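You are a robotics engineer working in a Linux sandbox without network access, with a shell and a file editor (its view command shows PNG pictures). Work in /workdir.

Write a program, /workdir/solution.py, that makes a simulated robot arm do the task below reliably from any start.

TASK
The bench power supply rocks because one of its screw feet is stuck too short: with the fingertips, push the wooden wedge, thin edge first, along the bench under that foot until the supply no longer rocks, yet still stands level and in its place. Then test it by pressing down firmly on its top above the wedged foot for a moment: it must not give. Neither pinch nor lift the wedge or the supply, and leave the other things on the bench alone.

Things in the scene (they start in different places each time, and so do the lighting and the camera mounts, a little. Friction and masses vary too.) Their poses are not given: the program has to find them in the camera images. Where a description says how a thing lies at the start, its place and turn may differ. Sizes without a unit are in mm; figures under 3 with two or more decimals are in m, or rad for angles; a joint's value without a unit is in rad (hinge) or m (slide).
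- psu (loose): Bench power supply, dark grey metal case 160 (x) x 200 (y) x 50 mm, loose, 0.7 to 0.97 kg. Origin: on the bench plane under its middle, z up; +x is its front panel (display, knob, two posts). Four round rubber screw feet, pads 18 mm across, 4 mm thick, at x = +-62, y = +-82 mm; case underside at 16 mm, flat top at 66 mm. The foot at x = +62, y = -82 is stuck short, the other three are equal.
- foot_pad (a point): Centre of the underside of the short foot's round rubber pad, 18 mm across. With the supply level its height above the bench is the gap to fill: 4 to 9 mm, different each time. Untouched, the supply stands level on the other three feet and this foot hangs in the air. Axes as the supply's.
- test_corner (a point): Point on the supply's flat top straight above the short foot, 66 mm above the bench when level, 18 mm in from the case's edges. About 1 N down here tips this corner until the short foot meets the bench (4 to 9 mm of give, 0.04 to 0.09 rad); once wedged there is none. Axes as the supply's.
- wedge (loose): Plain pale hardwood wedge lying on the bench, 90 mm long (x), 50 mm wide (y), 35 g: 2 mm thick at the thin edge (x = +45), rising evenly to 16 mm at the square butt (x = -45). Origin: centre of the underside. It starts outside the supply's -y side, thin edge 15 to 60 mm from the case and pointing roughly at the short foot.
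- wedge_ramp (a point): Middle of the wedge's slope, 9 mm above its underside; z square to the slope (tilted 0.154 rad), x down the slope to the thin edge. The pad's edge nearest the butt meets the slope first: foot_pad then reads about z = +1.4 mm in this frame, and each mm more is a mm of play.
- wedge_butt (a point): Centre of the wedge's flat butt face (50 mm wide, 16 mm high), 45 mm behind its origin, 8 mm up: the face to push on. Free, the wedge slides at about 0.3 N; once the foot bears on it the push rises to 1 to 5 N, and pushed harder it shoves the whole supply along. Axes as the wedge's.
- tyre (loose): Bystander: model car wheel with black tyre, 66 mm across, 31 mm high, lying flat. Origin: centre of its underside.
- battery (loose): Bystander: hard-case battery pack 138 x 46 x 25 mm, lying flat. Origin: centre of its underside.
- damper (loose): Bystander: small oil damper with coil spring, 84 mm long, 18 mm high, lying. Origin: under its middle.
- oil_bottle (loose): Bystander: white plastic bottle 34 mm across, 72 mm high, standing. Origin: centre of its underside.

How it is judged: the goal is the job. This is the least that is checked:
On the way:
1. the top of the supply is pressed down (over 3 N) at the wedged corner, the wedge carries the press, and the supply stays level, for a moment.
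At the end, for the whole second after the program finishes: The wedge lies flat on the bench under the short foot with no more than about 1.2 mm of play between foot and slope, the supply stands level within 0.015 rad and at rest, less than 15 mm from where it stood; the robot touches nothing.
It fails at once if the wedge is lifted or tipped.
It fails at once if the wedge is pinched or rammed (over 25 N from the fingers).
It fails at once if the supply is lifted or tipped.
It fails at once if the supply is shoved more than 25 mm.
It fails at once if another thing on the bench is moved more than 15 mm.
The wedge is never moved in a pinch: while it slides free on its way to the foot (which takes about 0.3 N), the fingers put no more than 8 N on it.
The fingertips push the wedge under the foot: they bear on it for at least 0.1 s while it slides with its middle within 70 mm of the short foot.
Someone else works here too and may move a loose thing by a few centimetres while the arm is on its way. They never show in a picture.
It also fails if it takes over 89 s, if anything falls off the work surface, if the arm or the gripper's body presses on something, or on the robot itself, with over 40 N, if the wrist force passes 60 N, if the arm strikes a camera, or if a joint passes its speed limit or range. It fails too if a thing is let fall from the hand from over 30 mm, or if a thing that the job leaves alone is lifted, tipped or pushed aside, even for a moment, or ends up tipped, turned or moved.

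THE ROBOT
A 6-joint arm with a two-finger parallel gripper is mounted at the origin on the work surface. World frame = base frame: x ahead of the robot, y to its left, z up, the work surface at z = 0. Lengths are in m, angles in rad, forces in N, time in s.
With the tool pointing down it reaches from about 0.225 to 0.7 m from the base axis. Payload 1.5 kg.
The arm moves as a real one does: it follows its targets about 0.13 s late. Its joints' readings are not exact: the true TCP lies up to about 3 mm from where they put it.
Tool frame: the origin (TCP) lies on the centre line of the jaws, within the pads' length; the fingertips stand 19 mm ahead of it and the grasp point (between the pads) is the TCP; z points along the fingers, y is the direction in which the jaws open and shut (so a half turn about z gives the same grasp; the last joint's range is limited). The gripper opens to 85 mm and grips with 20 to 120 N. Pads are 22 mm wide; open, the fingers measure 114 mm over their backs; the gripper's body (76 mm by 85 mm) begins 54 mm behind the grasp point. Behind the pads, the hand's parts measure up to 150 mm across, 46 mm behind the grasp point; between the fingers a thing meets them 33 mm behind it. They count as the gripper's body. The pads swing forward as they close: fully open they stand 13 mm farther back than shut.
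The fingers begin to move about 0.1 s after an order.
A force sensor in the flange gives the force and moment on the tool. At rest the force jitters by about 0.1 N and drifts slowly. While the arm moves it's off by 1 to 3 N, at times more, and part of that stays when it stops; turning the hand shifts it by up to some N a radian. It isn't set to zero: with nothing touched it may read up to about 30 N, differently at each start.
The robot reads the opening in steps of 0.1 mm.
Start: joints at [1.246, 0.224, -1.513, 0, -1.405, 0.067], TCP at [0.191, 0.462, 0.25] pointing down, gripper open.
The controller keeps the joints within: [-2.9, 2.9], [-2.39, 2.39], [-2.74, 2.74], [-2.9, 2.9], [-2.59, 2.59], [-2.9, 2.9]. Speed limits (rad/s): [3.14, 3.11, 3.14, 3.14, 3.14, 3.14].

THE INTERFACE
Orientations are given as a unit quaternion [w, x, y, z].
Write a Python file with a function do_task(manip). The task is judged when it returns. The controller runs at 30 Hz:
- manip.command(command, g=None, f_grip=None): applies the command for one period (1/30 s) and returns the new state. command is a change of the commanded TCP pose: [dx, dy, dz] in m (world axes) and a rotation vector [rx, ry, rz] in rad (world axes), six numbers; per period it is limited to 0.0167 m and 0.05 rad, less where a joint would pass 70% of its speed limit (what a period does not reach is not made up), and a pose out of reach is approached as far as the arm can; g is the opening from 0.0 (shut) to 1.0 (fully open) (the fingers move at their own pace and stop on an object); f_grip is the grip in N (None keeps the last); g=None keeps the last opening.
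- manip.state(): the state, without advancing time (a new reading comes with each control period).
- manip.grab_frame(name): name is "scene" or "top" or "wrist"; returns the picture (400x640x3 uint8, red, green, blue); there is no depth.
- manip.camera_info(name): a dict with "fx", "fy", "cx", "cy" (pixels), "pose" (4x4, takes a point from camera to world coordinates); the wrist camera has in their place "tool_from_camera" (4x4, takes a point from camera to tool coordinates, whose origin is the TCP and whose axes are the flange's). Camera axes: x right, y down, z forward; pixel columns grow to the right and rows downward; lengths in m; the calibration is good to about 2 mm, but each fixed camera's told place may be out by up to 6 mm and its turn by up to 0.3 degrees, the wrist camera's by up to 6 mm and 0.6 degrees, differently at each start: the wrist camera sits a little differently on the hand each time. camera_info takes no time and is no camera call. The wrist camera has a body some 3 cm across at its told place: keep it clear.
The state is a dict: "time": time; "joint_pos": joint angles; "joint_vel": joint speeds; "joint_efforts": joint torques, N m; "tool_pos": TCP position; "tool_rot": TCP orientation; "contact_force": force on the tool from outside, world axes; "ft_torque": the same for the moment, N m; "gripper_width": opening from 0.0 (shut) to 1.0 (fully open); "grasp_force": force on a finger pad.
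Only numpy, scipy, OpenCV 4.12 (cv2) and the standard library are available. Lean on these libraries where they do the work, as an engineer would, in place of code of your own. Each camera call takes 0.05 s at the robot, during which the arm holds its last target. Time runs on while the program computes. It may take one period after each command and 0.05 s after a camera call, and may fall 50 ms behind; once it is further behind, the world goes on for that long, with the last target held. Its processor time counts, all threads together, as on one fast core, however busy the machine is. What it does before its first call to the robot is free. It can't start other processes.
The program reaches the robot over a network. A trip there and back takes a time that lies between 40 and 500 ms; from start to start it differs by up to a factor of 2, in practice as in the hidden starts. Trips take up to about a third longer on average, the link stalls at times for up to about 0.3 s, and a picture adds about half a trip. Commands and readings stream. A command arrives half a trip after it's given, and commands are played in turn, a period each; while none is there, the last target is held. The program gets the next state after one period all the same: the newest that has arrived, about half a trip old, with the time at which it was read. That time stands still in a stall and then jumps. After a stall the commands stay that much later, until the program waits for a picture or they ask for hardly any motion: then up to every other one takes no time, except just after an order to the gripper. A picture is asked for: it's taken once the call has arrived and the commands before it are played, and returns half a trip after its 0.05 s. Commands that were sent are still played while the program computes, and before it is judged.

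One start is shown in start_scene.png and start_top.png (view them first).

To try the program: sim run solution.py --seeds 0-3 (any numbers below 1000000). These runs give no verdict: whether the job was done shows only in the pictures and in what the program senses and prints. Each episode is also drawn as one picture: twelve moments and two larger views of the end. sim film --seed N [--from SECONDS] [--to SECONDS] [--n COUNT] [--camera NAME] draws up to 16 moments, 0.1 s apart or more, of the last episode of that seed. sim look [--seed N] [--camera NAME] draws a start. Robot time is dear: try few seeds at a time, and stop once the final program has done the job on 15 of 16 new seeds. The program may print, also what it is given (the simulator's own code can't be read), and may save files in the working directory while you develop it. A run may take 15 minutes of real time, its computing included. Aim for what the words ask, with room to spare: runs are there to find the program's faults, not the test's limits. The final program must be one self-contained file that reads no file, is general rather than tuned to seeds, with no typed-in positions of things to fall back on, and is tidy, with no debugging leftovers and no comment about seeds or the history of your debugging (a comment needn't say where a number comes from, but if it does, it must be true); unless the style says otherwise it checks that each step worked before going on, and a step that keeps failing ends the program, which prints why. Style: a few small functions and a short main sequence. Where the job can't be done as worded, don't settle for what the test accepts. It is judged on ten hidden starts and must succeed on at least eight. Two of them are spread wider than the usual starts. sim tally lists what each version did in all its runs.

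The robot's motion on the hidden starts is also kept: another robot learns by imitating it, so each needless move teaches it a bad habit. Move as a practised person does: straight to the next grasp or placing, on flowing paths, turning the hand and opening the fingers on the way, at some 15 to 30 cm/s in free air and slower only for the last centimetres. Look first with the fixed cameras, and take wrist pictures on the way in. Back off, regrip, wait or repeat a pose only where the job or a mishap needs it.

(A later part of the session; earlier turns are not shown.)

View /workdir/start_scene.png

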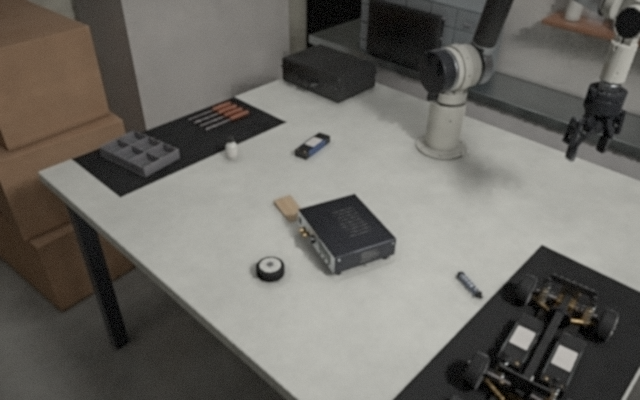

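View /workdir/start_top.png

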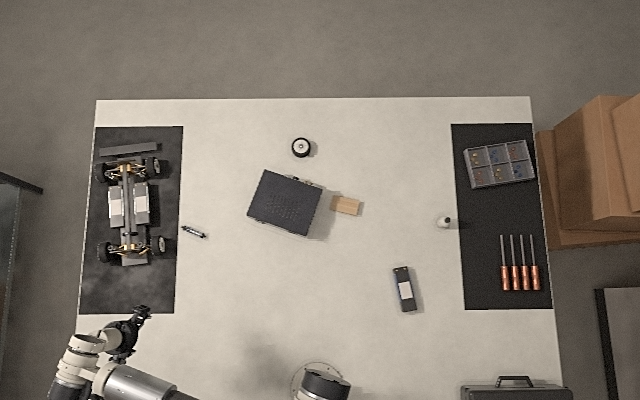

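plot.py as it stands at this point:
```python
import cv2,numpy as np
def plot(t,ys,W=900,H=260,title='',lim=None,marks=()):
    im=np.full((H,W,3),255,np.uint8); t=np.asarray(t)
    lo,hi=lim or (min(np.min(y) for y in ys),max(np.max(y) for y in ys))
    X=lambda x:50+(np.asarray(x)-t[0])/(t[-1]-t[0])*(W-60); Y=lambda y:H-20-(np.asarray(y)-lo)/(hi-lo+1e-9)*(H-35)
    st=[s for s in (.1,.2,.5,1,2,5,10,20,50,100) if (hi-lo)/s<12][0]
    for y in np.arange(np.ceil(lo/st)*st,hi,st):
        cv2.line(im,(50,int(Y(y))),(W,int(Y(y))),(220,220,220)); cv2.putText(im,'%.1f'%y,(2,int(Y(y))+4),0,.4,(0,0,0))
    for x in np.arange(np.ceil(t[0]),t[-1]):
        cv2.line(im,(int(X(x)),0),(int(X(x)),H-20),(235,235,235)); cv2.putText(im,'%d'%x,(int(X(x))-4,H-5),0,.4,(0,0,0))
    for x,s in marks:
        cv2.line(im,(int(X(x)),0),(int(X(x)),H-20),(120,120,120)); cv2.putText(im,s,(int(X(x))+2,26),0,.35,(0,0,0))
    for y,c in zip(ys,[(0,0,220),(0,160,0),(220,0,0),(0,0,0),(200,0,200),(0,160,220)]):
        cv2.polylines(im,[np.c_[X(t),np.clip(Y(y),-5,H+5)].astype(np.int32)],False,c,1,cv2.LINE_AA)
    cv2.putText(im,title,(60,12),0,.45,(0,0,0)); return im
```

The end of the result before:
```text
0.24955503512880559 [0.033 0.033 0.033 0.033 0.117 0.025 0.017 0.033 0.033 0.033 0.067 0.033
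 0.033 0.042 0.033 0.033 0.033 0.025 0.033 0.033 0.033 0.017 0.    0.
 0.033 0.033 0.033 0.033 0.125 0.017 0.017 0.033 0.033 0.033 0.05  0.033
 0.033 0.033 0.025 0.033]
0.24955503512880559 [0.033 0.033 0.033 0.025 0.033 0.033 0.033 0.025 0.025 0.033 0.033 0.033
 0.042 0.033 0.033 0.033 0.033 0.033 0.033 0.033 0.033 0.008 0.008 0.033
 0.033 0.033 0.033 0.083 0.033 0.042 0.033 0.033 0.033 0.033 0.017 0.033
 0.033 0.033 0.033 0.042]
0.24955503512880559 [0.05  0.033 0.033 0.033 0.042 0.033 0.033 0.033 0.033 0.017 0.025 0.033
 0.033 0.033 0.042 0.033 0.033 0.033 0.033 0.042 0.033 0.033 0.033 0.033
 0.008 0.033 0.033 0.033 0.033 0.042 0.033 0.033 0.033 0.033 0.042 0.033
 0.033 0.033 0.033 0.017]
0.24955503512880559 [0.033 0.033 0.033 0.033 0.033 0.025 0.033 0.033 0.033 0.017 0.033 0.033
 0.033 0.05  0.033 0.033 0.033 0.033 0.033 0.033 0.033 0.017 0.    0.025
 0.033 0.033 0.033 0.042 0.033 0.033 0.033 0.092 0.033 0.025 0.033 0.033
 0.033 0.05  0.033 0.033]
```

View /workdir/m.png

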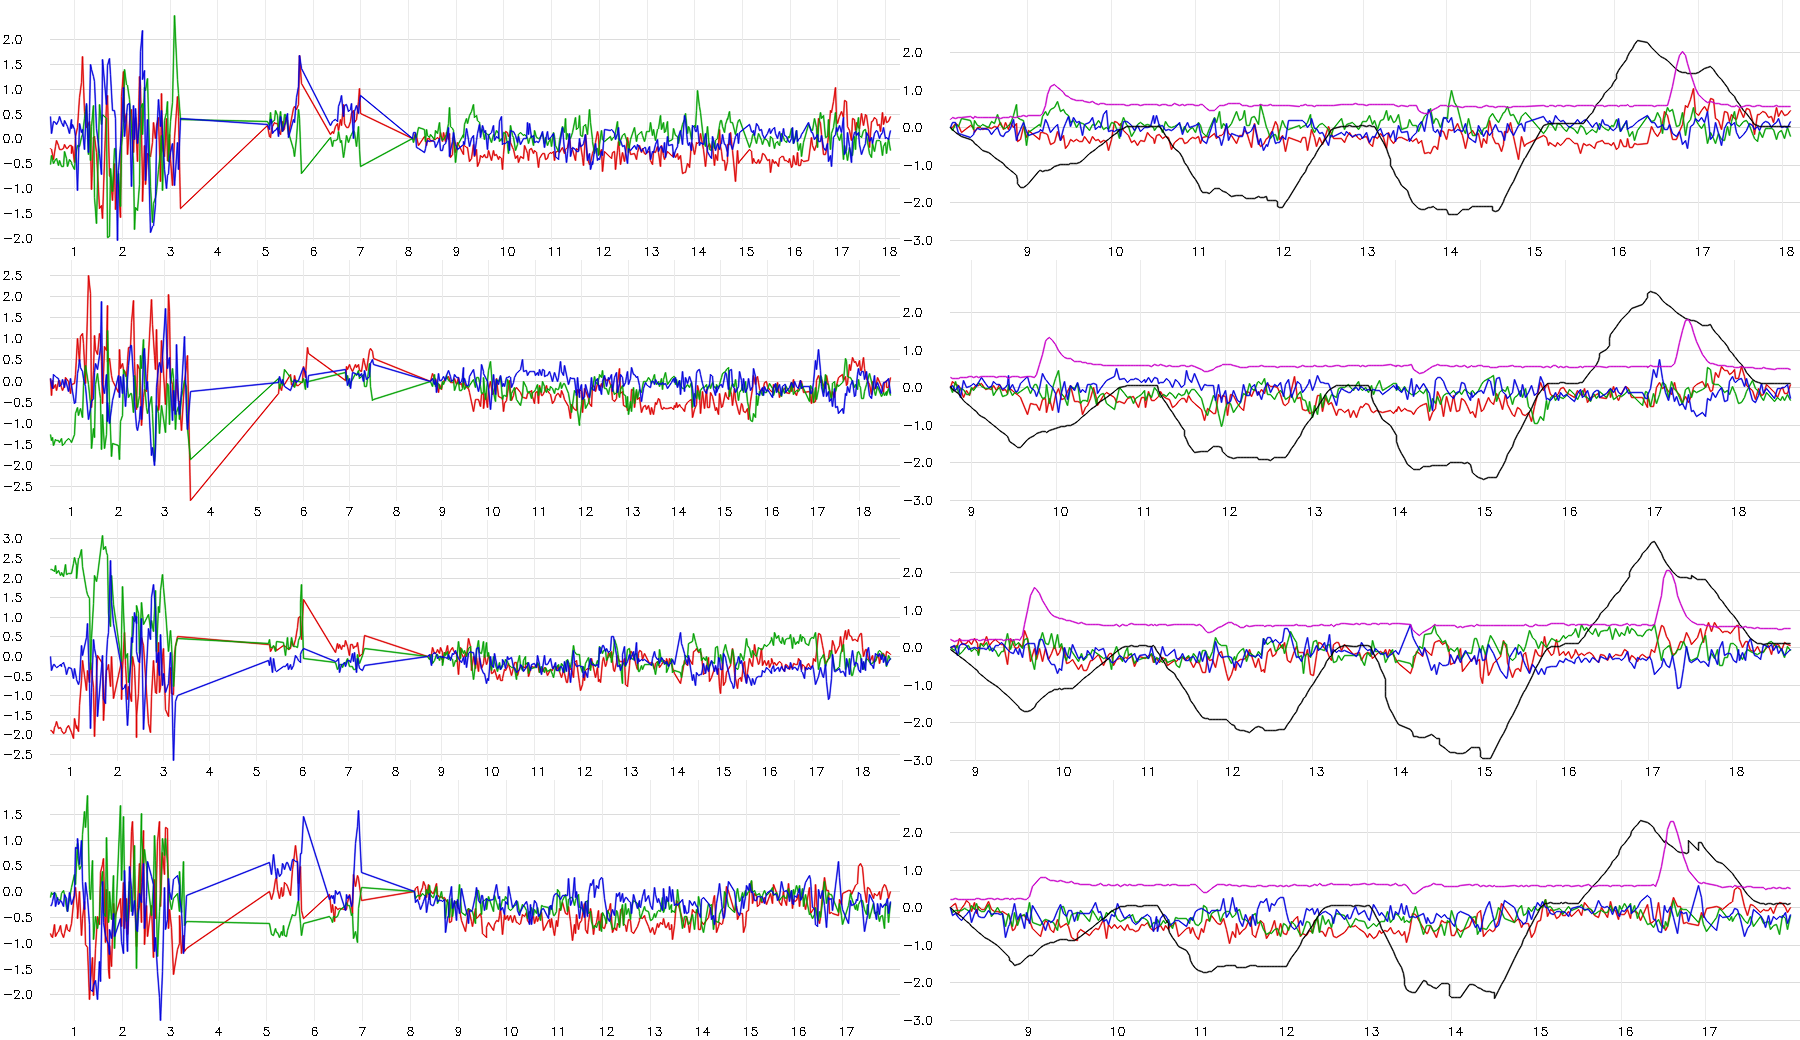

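```bash
cd /workdir; cat > vis.py <<'E'
import cv2
import numpy as np
from scipy.ndimage import map_coordinates
from scipy.spatial.transform import Rotation

PSU_HALF = (0.080, 0.100)
PSU_UNDERSIDE, PSU_TOP = 0.016, 0.066
WEDGE_HALF = (0.045, 0.025)
WEDGE_BUTT, WEDGE_THIN = 0.016, 0.002
TIP_AHEAD, PAD_HALF_WIDTH, PAD_THICK = 0.019, 0.011, 0.007

def heading(yaw):
    return np.array([np.cos(yaw), np.sin(yaw)])

def to_world(pose, xy):
    return pose[:2] + xy[0] * heading(pose[2]) + xy[1] * heading(pose[2] + np.pi / 2)

def to_local(pose, xy):
    d = xy - pose[:2]
    return np.array([d @ heading(pose[2]), d @ heading(pose[2] + np.pi / 2)])

class View:
    def __init__(self, image, info, pose):
        self.K = np.array([[info["fx"], 0, info["cx"]], [0, info["fy"], info["cy"]], [0, 0, 1]])
        self.pose = pose
        rgb = cv2.GaussianBlur(image.astype(np.float32), (0, 0), 0.8)
        self.darkness = -np.log(rgb.mean(axis=2) + 10)
        self.warmth = (rgb[..., 0] - rgb[..., 2]) / (rgb[..., 0] + rgb[..., 2] + 30)

    def project(self, points):
        p = (points - self.pose[:3, 3]) @ (self.pose[:3, :3] @ self.K.T)
        return p[..., :2] / p[..., 2:]

    def sample(self, feature, points):
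        px = self.project(points).astype(np.float32)
        return cv2.remap(feature, px, None, cv2.INTER_LINEAR, borderValue=np.nan)

def outline(edges, spacing):
    points, normals = [], []
    for a, b in np.array(edges, float):
        n = max(3, round(np.linalg.norm(b - a) / spacing))
        points.append(np.linspace(a, b, n + 2)[1:-1])
        normals.append(np.tile(np.cross(b - a, [0, 0, 1]) / np.linalg.norm((b - a)[:2]), (n, 1)))
    return np.vstack(points), np.vstack(normals)

def rectangle(half):
    c = np.array([[1, -1], [1, 1], [-1, 1], [-1, -1]]) * half
    return zip(c, np.roll(c, -1, axis=0))

def wedge_outline():
    def lift(p): return (*p, WEDGE_THIN if p[0] > 0 else WEDGE_BUTT)
    return outline([(lift(a), lift(b)) for a, b in rectangle(WEDGE_HALF)], 0.005)

def psu_outline(psu, view):
    eye = to_local(psu, view.pose[:2, 3])
    sides_seen = (False, eye[1] > PSU_HALF[1], eye[0] < -PSU_HALF[0], eye[1] < -PSU_HALF[1])
    heights = np.where(sides_seen, PSU_UNDERSIDE, PSU_TOP)
    return outline([((*a, z), (*b, z)) for (a, b), z in zip(rectangle(PSU_HALF), heights)], 0.007)

def fit_outline(view, feature, model, guess, reach, turn):
    points, normals = model
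    radius = np.linalg.norm(points[:, :2], axis=1).max()
    best = np.array(guess, float)
    for step in (0.005, 0.002, 0.001, 0.0004):
        shifts = np.arange(-(reach // step), reach // step + 1) * step
        turns = np.arange(-(turn * radius // step), turn * radius // step + 1) * step / radius
        xy = best[:2] + np.stack(np.meshgrid(shifts, shifts), -1).reshape(-1, 2)
        found = []
        for yaw in best[2] + turns:
            R = Rotation.from_euler("z", yaw)
            p = R.apply(points) + np.c_[xy, np.zeros(len(xy))][:, None]
            n = R.apply(normals) * max(step, 0.001)
            c = view.sample(feature, p - n) - view.sample(feature, p + n)
            score = np.nansum(c, axis=1)
            k = score.argmax()
            found.append((score[k], np.r_[xy[k], yaw], c[k]))
        _, best, contrast = max(found, key=lambda f: f[0])
        reach, turn = 1.7 * step, 1.7 * step / radius
    return best, contrast
E
cat > v3.py <<'E'
from vis import *
import pickle,glob,time
np.set_printoptions(precision=4,suppress=True)
def tool(s):
    T=np.eye(4); T[:3,:3]=Rotation.from_quat(np.roll(s['tool_rot'],-1)).as_matrix(); T[:3,3]=s['tool_pos']; return T
def draw(im,v,m,pose,z=0,k=2):
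    p=Rotation.from_euler('z',pose[2]).apply(m[0])+[*pose[:2],z]
    for q in v.project(p): cv2.circle(im,tuple(((q+.5)*k-.5).round().astype(int)),1,(0,255,0),-1)
if __name__=='__main__':
  out=[]
  for f in sorted(glob.glob('data/d1*.pkl')):
    d=pickle.load(open(f,'rb')); print(f); row=[]
    for k in (0,1,2,4,5):
        n,im,i,s,c=d['pics'][k]
        v=View(im,i,i['pose'] if n=='top' else tool(s)@i['tool_from_camera'])
        t=time.process_time()
        W,cw=fit_outline(v,v.warmth,wedge_outline(),d['W'],0.05,0.4)
        t1=time.process_time()
        pm=psu_outline(d['P'],v); P,cp=fit_outline(v,v.darkness,pm,d['P'],0.05,0.3)
        print(n,W,P,np.nanmedian(cw).round(3),np.nanmedian(cp).round(2),to_local(P,W[:2]),round(t1-t,3),round(time.process_time()-t1,3))
        if k in(0,1):
            o=cv2.resize(im[...,::-1],None,fx=2,fy=2,interpolation=cv2.INTER_CUBIC); draw(o,v,wedge_outline(),W); draw(o,v,pm,P); row.append(o[200:600,400:900] if k==0 else o[:700,:800])
    out.append(np.vstack([row[1],np.pad(row[0],((0,0),(0,300),(0,0)))]))
  cv2.imwrite('m.png',np.vstack([np.hstack(out[:2]),np.hstack(out[2:])]))
E
python3 v3.py 2>&1 | grep -v -i warn
```

View /workdir/m.png

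```text
data/d1_1799213042101.pkl
top [ 0.5785 -0.093   1.5608] [ 0.5326  0.0968 -0.0739] 0.014 0.16 [ 0.0598 -0.1858] 0.049 0.042
wrist [ 0.5807 -0.0908  1.5608] [ 0.5342  0.0972 -0.0707] 0.042 0.63 [ 0.0596 -0.1842] 0.013 0.035
wrist [ 0.5801 -0.0884  1.5608] [ 0.5342  0.1    -0.0804] 0.04 0.69 [ 0.0609 -0.184 ] 0.012 0.034
wrist [ 0.5813 -0.0898  1.5648] [ 0.5526  0.087  -0.0272] 0.051 0.04 [ 0.0335 -0.1759] 0.012 0.033
wrist [ 0.5827 -0.0904  1.5648] [ 0.5568  0.0386 -0.3336] 0.061 0.03 [ 0.0667 -0.1133] 0.012 0.032
data/d1_1799213042561.pkl
top [ 0.5004 -0.2269  1.2436] [ 0.488  -0.0347 -0.2993] 0.016 0.14 [ 0.0686 -0.18  ] 0.01 0.028
wrist [ 0.5018 -0.2353  1.3083] [ 0.486  -0.0447 -0.2944] 0.047 0.67 [ 0.0705 -0.1778] 0.01 0.033
wrist [ 0.5012 -0.2323  1.3083] [ 0.4856 -0.0411 -0.2944] 0.046 0.71 [ 0.0705 -0.1784] 0.011 0.033
wrist [ 0.5018 -0.2343  1.3002] [ 0.4902 -0.0443 -0.296 ] 0.058 0.14 [ 0.0666 -0.1784] 0.012 0.033
wrist [ 0.5028 -0.2349  1.3002] [ 0.4508 -0.0917 -0.4347] 0.07 0.01 [ 0.1075 -0.108 ] 0.012 0.032
data/d1_1799213042822.pkl
top [ 0.5904 -0.1     1.7213] [0.501  0.054  0.1919] 0.02 0.16 [ 0.0584 -0.1682] 0.011 0.03
wrist [ 0.5974 -0.1186  1.7861] [0.506  0.0346 0.1984] 0.057 0.72 [ 0.0594 -0.1682] 0.011 0.033
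wrist [ 0.5956 -0.1168  1.778 ] [0.5056 0.0372 0.1903] 0.059 0.72 [ 0.0593 -0.1682] 0.012 0.033
wrist [ 0.5976 -0.1178  1.778 ] [0.5092 0.0392 0.1903] 0.068 0.5 [ 0.0571 -0.1709] 0.012 0.03
wrist [ 0.5976 -0.1178  1.778 ] [ 0.5496  0.0066 -0.1403] 0.075 0.02 [ 0.0649 -0.1164] 0.011 0.03
data/d1_1799213043743.pkl
top [ 0.6427 -0.0949  1.5905] [0.5555 0.0957 0.1155] 0.02 0.2 [ 0.0647 -0.1994] 0.011 0.031
wrist [ 0.6407 -0.1017  1.6107] [0.5527 0.0849 0.1139] 0.059 0.63 [ 0.0663 -0.1954] 0.011 0.031
wrist [ 0.6393 -0.0997  1.6107] [0.5525 0.0887 0.1043] 0.06 0.61 [ 0.0668 -0.1965] 0.011 0.032
wrist [ 0.6403 -0.1007  1.6107] [0.5671 0.0797 0.1139] 0.073 0.04 [ 0.0523 -0.1876] 0.012 0.031
wrist [ 0.6411 -0.1025  1.6188] [0.5869 0.0413 0.2865] 0.086 0.02 [ 0.0114 -0.1533] 0.011 0.03
```

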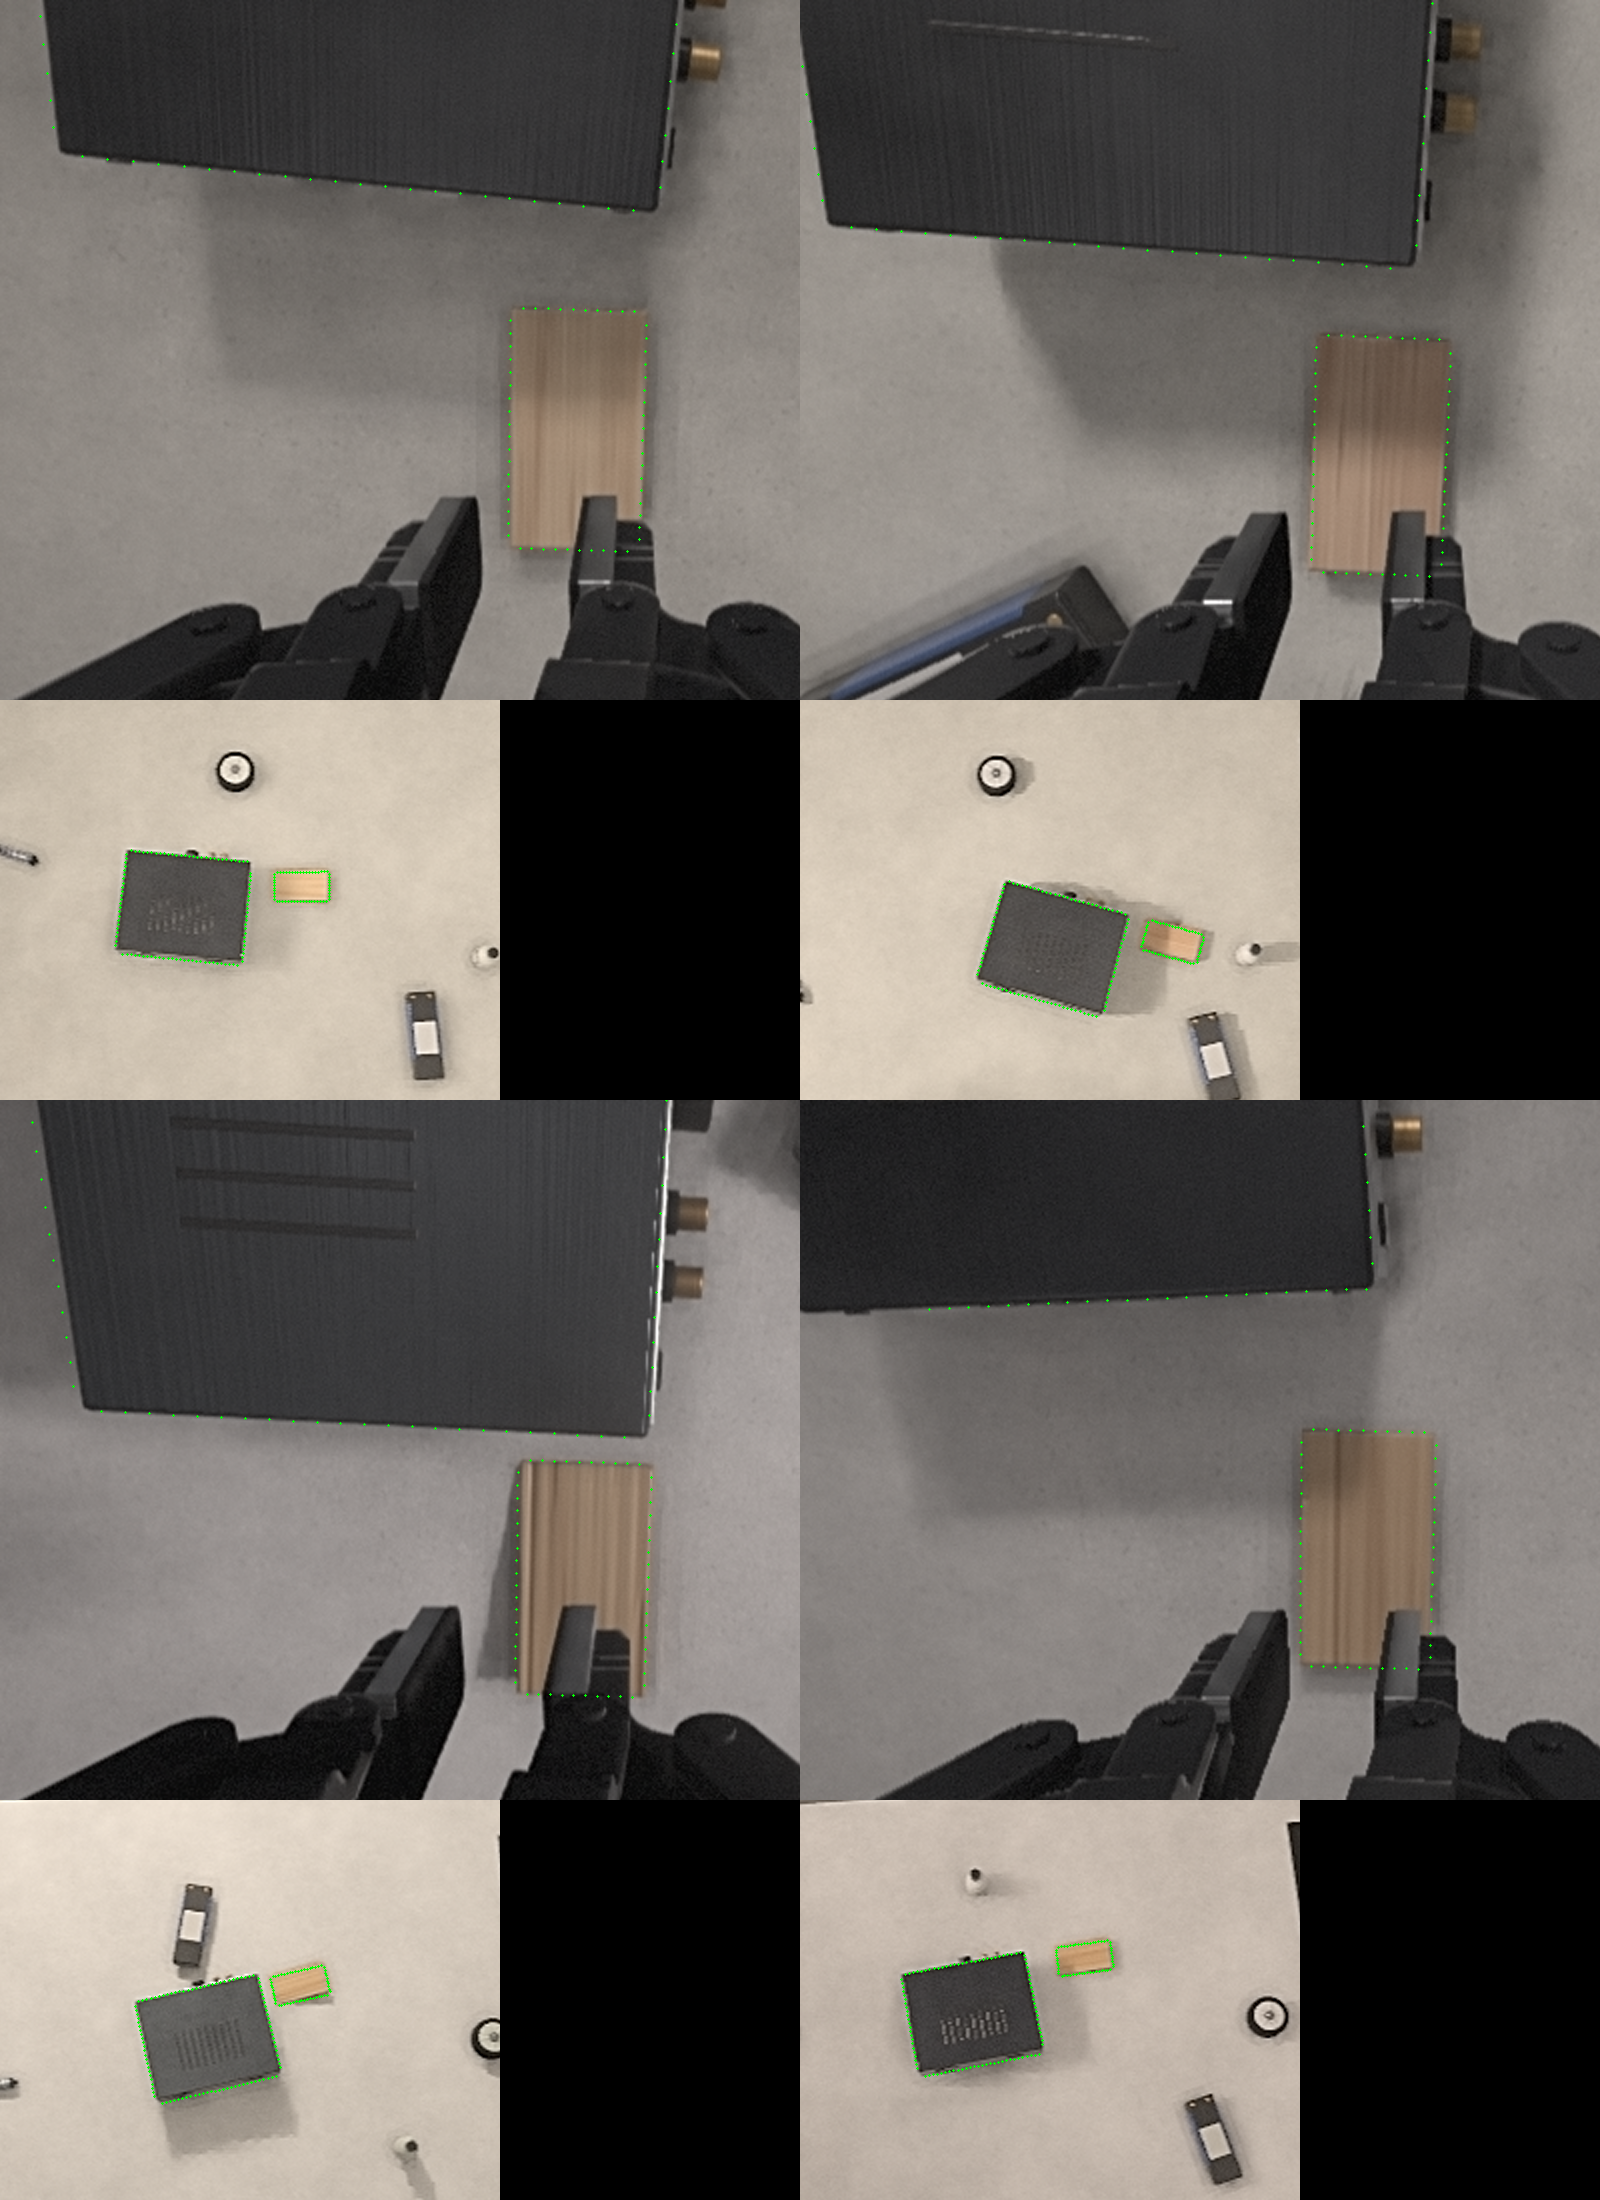

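```bash
cd /workdir; cat vis.py > dev2.py; cat >> dev2.py <<'E'
import pickle,time
from scipy.interpolate import BPoly
DT=1/30
E
sed -n '/^def down/,/^def do_task/p' dev1.py | sed '$d' | sed 's/Rot\./Rotation./g; /from scipy/d; /print(P,W)/d' >> dev2.py
cat >> dev2.py <<'E'
def tool(s):
    T=np.eye(4); T[:3,:3]=rot_of(s).as_matrix(); T[:3,3]=s['tool_pos']; return T
def finger_outline(w):
    h=w/2; X=PAD_HALF_WIDTH; Z=TIP_AHEAD; P=[];N=[]
    for k in np.linspace(0.15,0.85,5):
        for sg in (-1,1):
            P+=[(X,sg*(h+k*PAD_THICK),Z),(X,sg*(h+PAD_THICK),Z-0.008*k)]; N+=[(1,0,0),(0,sg,0)]
        P+=[(X,h,Z-0.012*k),(X-0.012*k,-h,Z)]; N+=[(0,-1,0),(0,1,0)]
    return np.array(P),np.array(N,float)
def do_task(m):
    a=Arm(m); D={'pics':[]}; np.set_printoptions(precision=4,suppress=True)
    def pic(n):
        im=m.grab_frame(n); D['pics'].append((n,im,m.camera_info(n),m.state(),a.p.copy())); return im
    try:
        im=pic('top'); i=m.camera_info('top'); P,W=coarse(im,i); v=View(im,i,i['pose'])
        W,_=fit_outline(v,v.warmth,wedge_outline(),W,0.01,0.2); P,_=fit_outline(v,v.darkness,psu_outline(P,v),P,0.015,0.1)
        print('top',P,W,to_local(P,W[:2]))
        a.tag='fly'; a.move([np.r_[to_world(W,(0.03,0)),0.15]],down(W[2]),0.28,g=0.25)
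        for k in range(3): a.step(a.p,a.R)
        im=pic('wrist'); i=m.camera_info('wrist'); C=i['tool_from_camera'].copy(); v=View(im,i,C)
        sh,c=fit_outline(v,v.darkness,finger_outline(0.25*0.085),(0,0,0),0.013,0); print('fingers',sh,np.median(c))
        C[1,3]-=sh[1]
        v.pose=tool(m.state())@C
        W,_=fit_outline(v,v.warmth,wedge_outline(),W,0.06,0.5); P,_=fit_outline(v,v.darkness,psu_outline(P,v),P,0.06,0.3)
        print('wrist',P,W,to_local(P,W[:2])); D['P']=P; D['W']=W
        foot=to_world(P,(0.062,-0.082)); print('foot in wedge',to_local(W,foot))
        e=np.r_[to_world(W,(-0.045-0.011-0.014,0)),0.026]
        a.tag='down'; a.move([e+[0,0,.09],e+[0,0,.04],e],down(W[2]),0.12)
        im=pic('wrist'); v=View(im,i,tool(m.state())@C); W2,_=fit_outline(v,v.warmth,wedge_outline(),W,0.04,0.3); print('low',W2-W)
        u=np.r_[unit(W[2]),0]; rem=lambda: (foot-a.p[:2])@u[:2]
        a.tag='fast'
        while rem()>0.101-0.022+0.012:
            a.step(a.p+u*DT*min(0.04,0.008+2*(rem()-0.091)),a.R)
        a.tag='slow'; F=[]
        while rem()>0.101-0.054-0.012:
            st=a.step(a.p+u*DT*0.008,a.R); F.append(-st['contact_force']@u)
            if len(F)>30 and np.mean(F[-5:])-np.median(F[10:-10])>1.0: break
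        print('rem',rem())
        a.tag='hold'
        for k in range(30): a.step(a.p,a.R)
        pic('wrist')
        t=np.r_[to_world(P,(0.061,-0.081)),0.066+0.019+0.008]
        a.tag='up'; a.move([a.p-0.02*u,a.p-0.01*u+[0,0,0.12],t+[0,0,0.05],t],a.R,0.15,g=0)
        pic('wrist'); a.tag='press'; F=[]
        while a.p[2]>0.072:
            st=a.step(a.p-[0,0,0.004*DT],a.R); F.append(st['contact_force'][2])
            if len(F)>15 and F[-1]-np.median(F[:15])>3: break
        a.tag='hold'
        for k in range(40): a.step(a.p,a.R)
        pic('wrist')
        a.tag='off'; a.move([a.p+[0,0,0.08]],a.R,0.15); pic('wrist')
    finally:
        D['log']=a.log
        pickle.dump(D,open('data/d2_%d.pkl'%int(time.time()*1000),'wb'))
E
sim run dev2.py --seeds 4-7
cat > v4.py <<'E'
import cv2,numpy as np,pickle,glob,sys
from plot import plot
r=[];q=[]
for f in sorted(glob.glob('data/d2*.pkl'))[-4:]:
  d=pickle.load(open(f,'rb')); L=d['log']; a=d['W'][2]; print(f,d['P'])
  M=np.array([[np.cos(a),np.sin(a),0],[-np.sin(a),np.cos(a),0],[0,0,1]])
  t=np.array([l[2]['time'] for l in L]); F=np.array([l[2]['contact_force'] for l in L])@M.T;T=np.array([l[2]['ft_torque'] for l in L])@M.T
  P=np.array([l[2]['tool_pos'] for l in L])@M.T; C=np.array([l[1] for l in L])@M.T
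  tags=[l[0] for l in L]; mk=[(t[i],tags[i]) for i in range(1,len(L)) if tags[i]!=tags[i-1]]
  k=tags.index('fast'); e=tags.index('up')+25; p=tags.index('press')
  r.append(np.hstack([plot(t[k:e],[*(F[k:e]-F[k]).T,(T[k:e,1]-T[k,1])/0.18,(P-C)[k:e,0]*300],lim=(-6,3),marks=mk,H=350),plot(t[p:],[*(F[p:]-F[p]).T,np.clip(P[p:,2]*1000-85,-9,9),np.clip(C[p:,2]*1000-85,-9,9)],marks=mk,H=350)]))
  q.append(np.hstack([d['pics'][k][1][:,100:480,::-1] for k in (1,2,3,5,6)]))
cv2.imwrite('m.png',np.vstack(r));cv2.imwrite('m2.png',np.vstack(q))
E
python3 v4.py
```

View /workdir/m.png

View /workdir/m2.png

```text
seed 4: ran (22.92 s, 0.07 s of it while the program computed)
  peaks (forces smoothed over 0.04 s; joint_speed as a share of its limit): {'wrist_N': 17.07, 'joint_speed': 0.26}
  printed:
    top [ 0.5505  0.1822 -0.0128] [0.6076 0.0124 1.6706] [ 0.0592 -0.169 ]
    fingers [ 0.0006  0.0006 -0.0289] 0.57093406
    wrist [ 0.5619  0.1832 -0.0032] [0.6152 0.0152 1.6787] [ 0.0538 -0.1678]
    foot in wedge [ 0.0843 -0.0177]
    low [-0.0006  0.001  -0.0081]
    rem 0.07015672533605607
seed 5: ran (31.07 s, 0.07 s of it while the program computed)
  peaks (forces smoothed over 0.04 s; joint_speed as a share of its limit): {'wrist_N': 4.36, 'joint_speed': 0.22}
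  printed:
    top [ 0.5853 -0.0055 -0.3487] [ 0.5753 -0.2022  1.0639] [ 0.0577 -0.1882]
    fingers [0.003  0.0016 0.    ] 0.69707227
    wrist [ 0.5969 -0.0051 -0.3487] [ 0.5853 -0.1986  1.0841] [ 0.0551 -0.1857]
    foot in wedge [0.1037 0.0075]
    low [0.0004 0.     0.    ]
    rem 0.03482564249877746
seed 6: ran (23.96 s, 0.07 s of it while the program computed)
  peaks (forces smoothed over 0.04 s; joint_speed as a share of its limit): {'wrist_N': 17.5, 'joint_speed': 0.3}
  printed:
    top [0.4422 0.036  0.1925] [ 0.5383 -0.1255  1.7977] [ 0.0633 -0.1769]
    fingers [-0.0044  0.001   0.    ] 0.6761842
    wrist [0.4452 0.0346 0.1925] [ 0.5429 -0.1251  1.8301] [ 0.0653 -0.1754]
    foot in wedge [ 0.0934 -0.003 ]
    low [-0.001   0.0024 -0.0121]
    rem 0.05623777489564554
seed 7: ran (21.12 s, 0.08 s of it while the program computed)
  peaks (forces smoothed over 0.04 s; joint_speed as a share of its limit): {'wrist_N': 16.79, 'joint_speed': 0.23}
  printed:
    top [ 0.5436  0.0546 -0.6688] [ 0.473  -0.1519  1.0266] [ 0.0726 -0.2058]
    fingers [-0.0034 -0.0018 -0.0674] 0.3847928
    wrist [ 0.5106  0.0826 -0.6721] [ 0.4744 -0.1515  0.9942] [ 0.1174 -0.2057]
    foot in wedge [0.1285 0.0433]
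    low [-0.0014  0.0026 -0.0121]
    rem 0.08271466360568537
seed 4 drawn, picture: /workdir/pics/film_10_4.png
seed 5 drawn, picture: /workdir/pics/film_10_5.png
seed 6 drawn, picture: /workdir/pics/film_10_6.png
seed 7 drawn, picture: /workdir/pics/film_10_7.png
4 run
data/d2_1799213192218.pkl [ 0.51063516  0.08262422 -0.67205955]
data/d2_1799213193361.pkl [ 0.56193125  0.18316231 -0.00315997]
data/d2_1799213193435.pkl [0.44524991 0.03456885 0.19254893]
data/d2_1799213197198.pkl [ 0.59689846 -0.00514546 -0.34865133]
```

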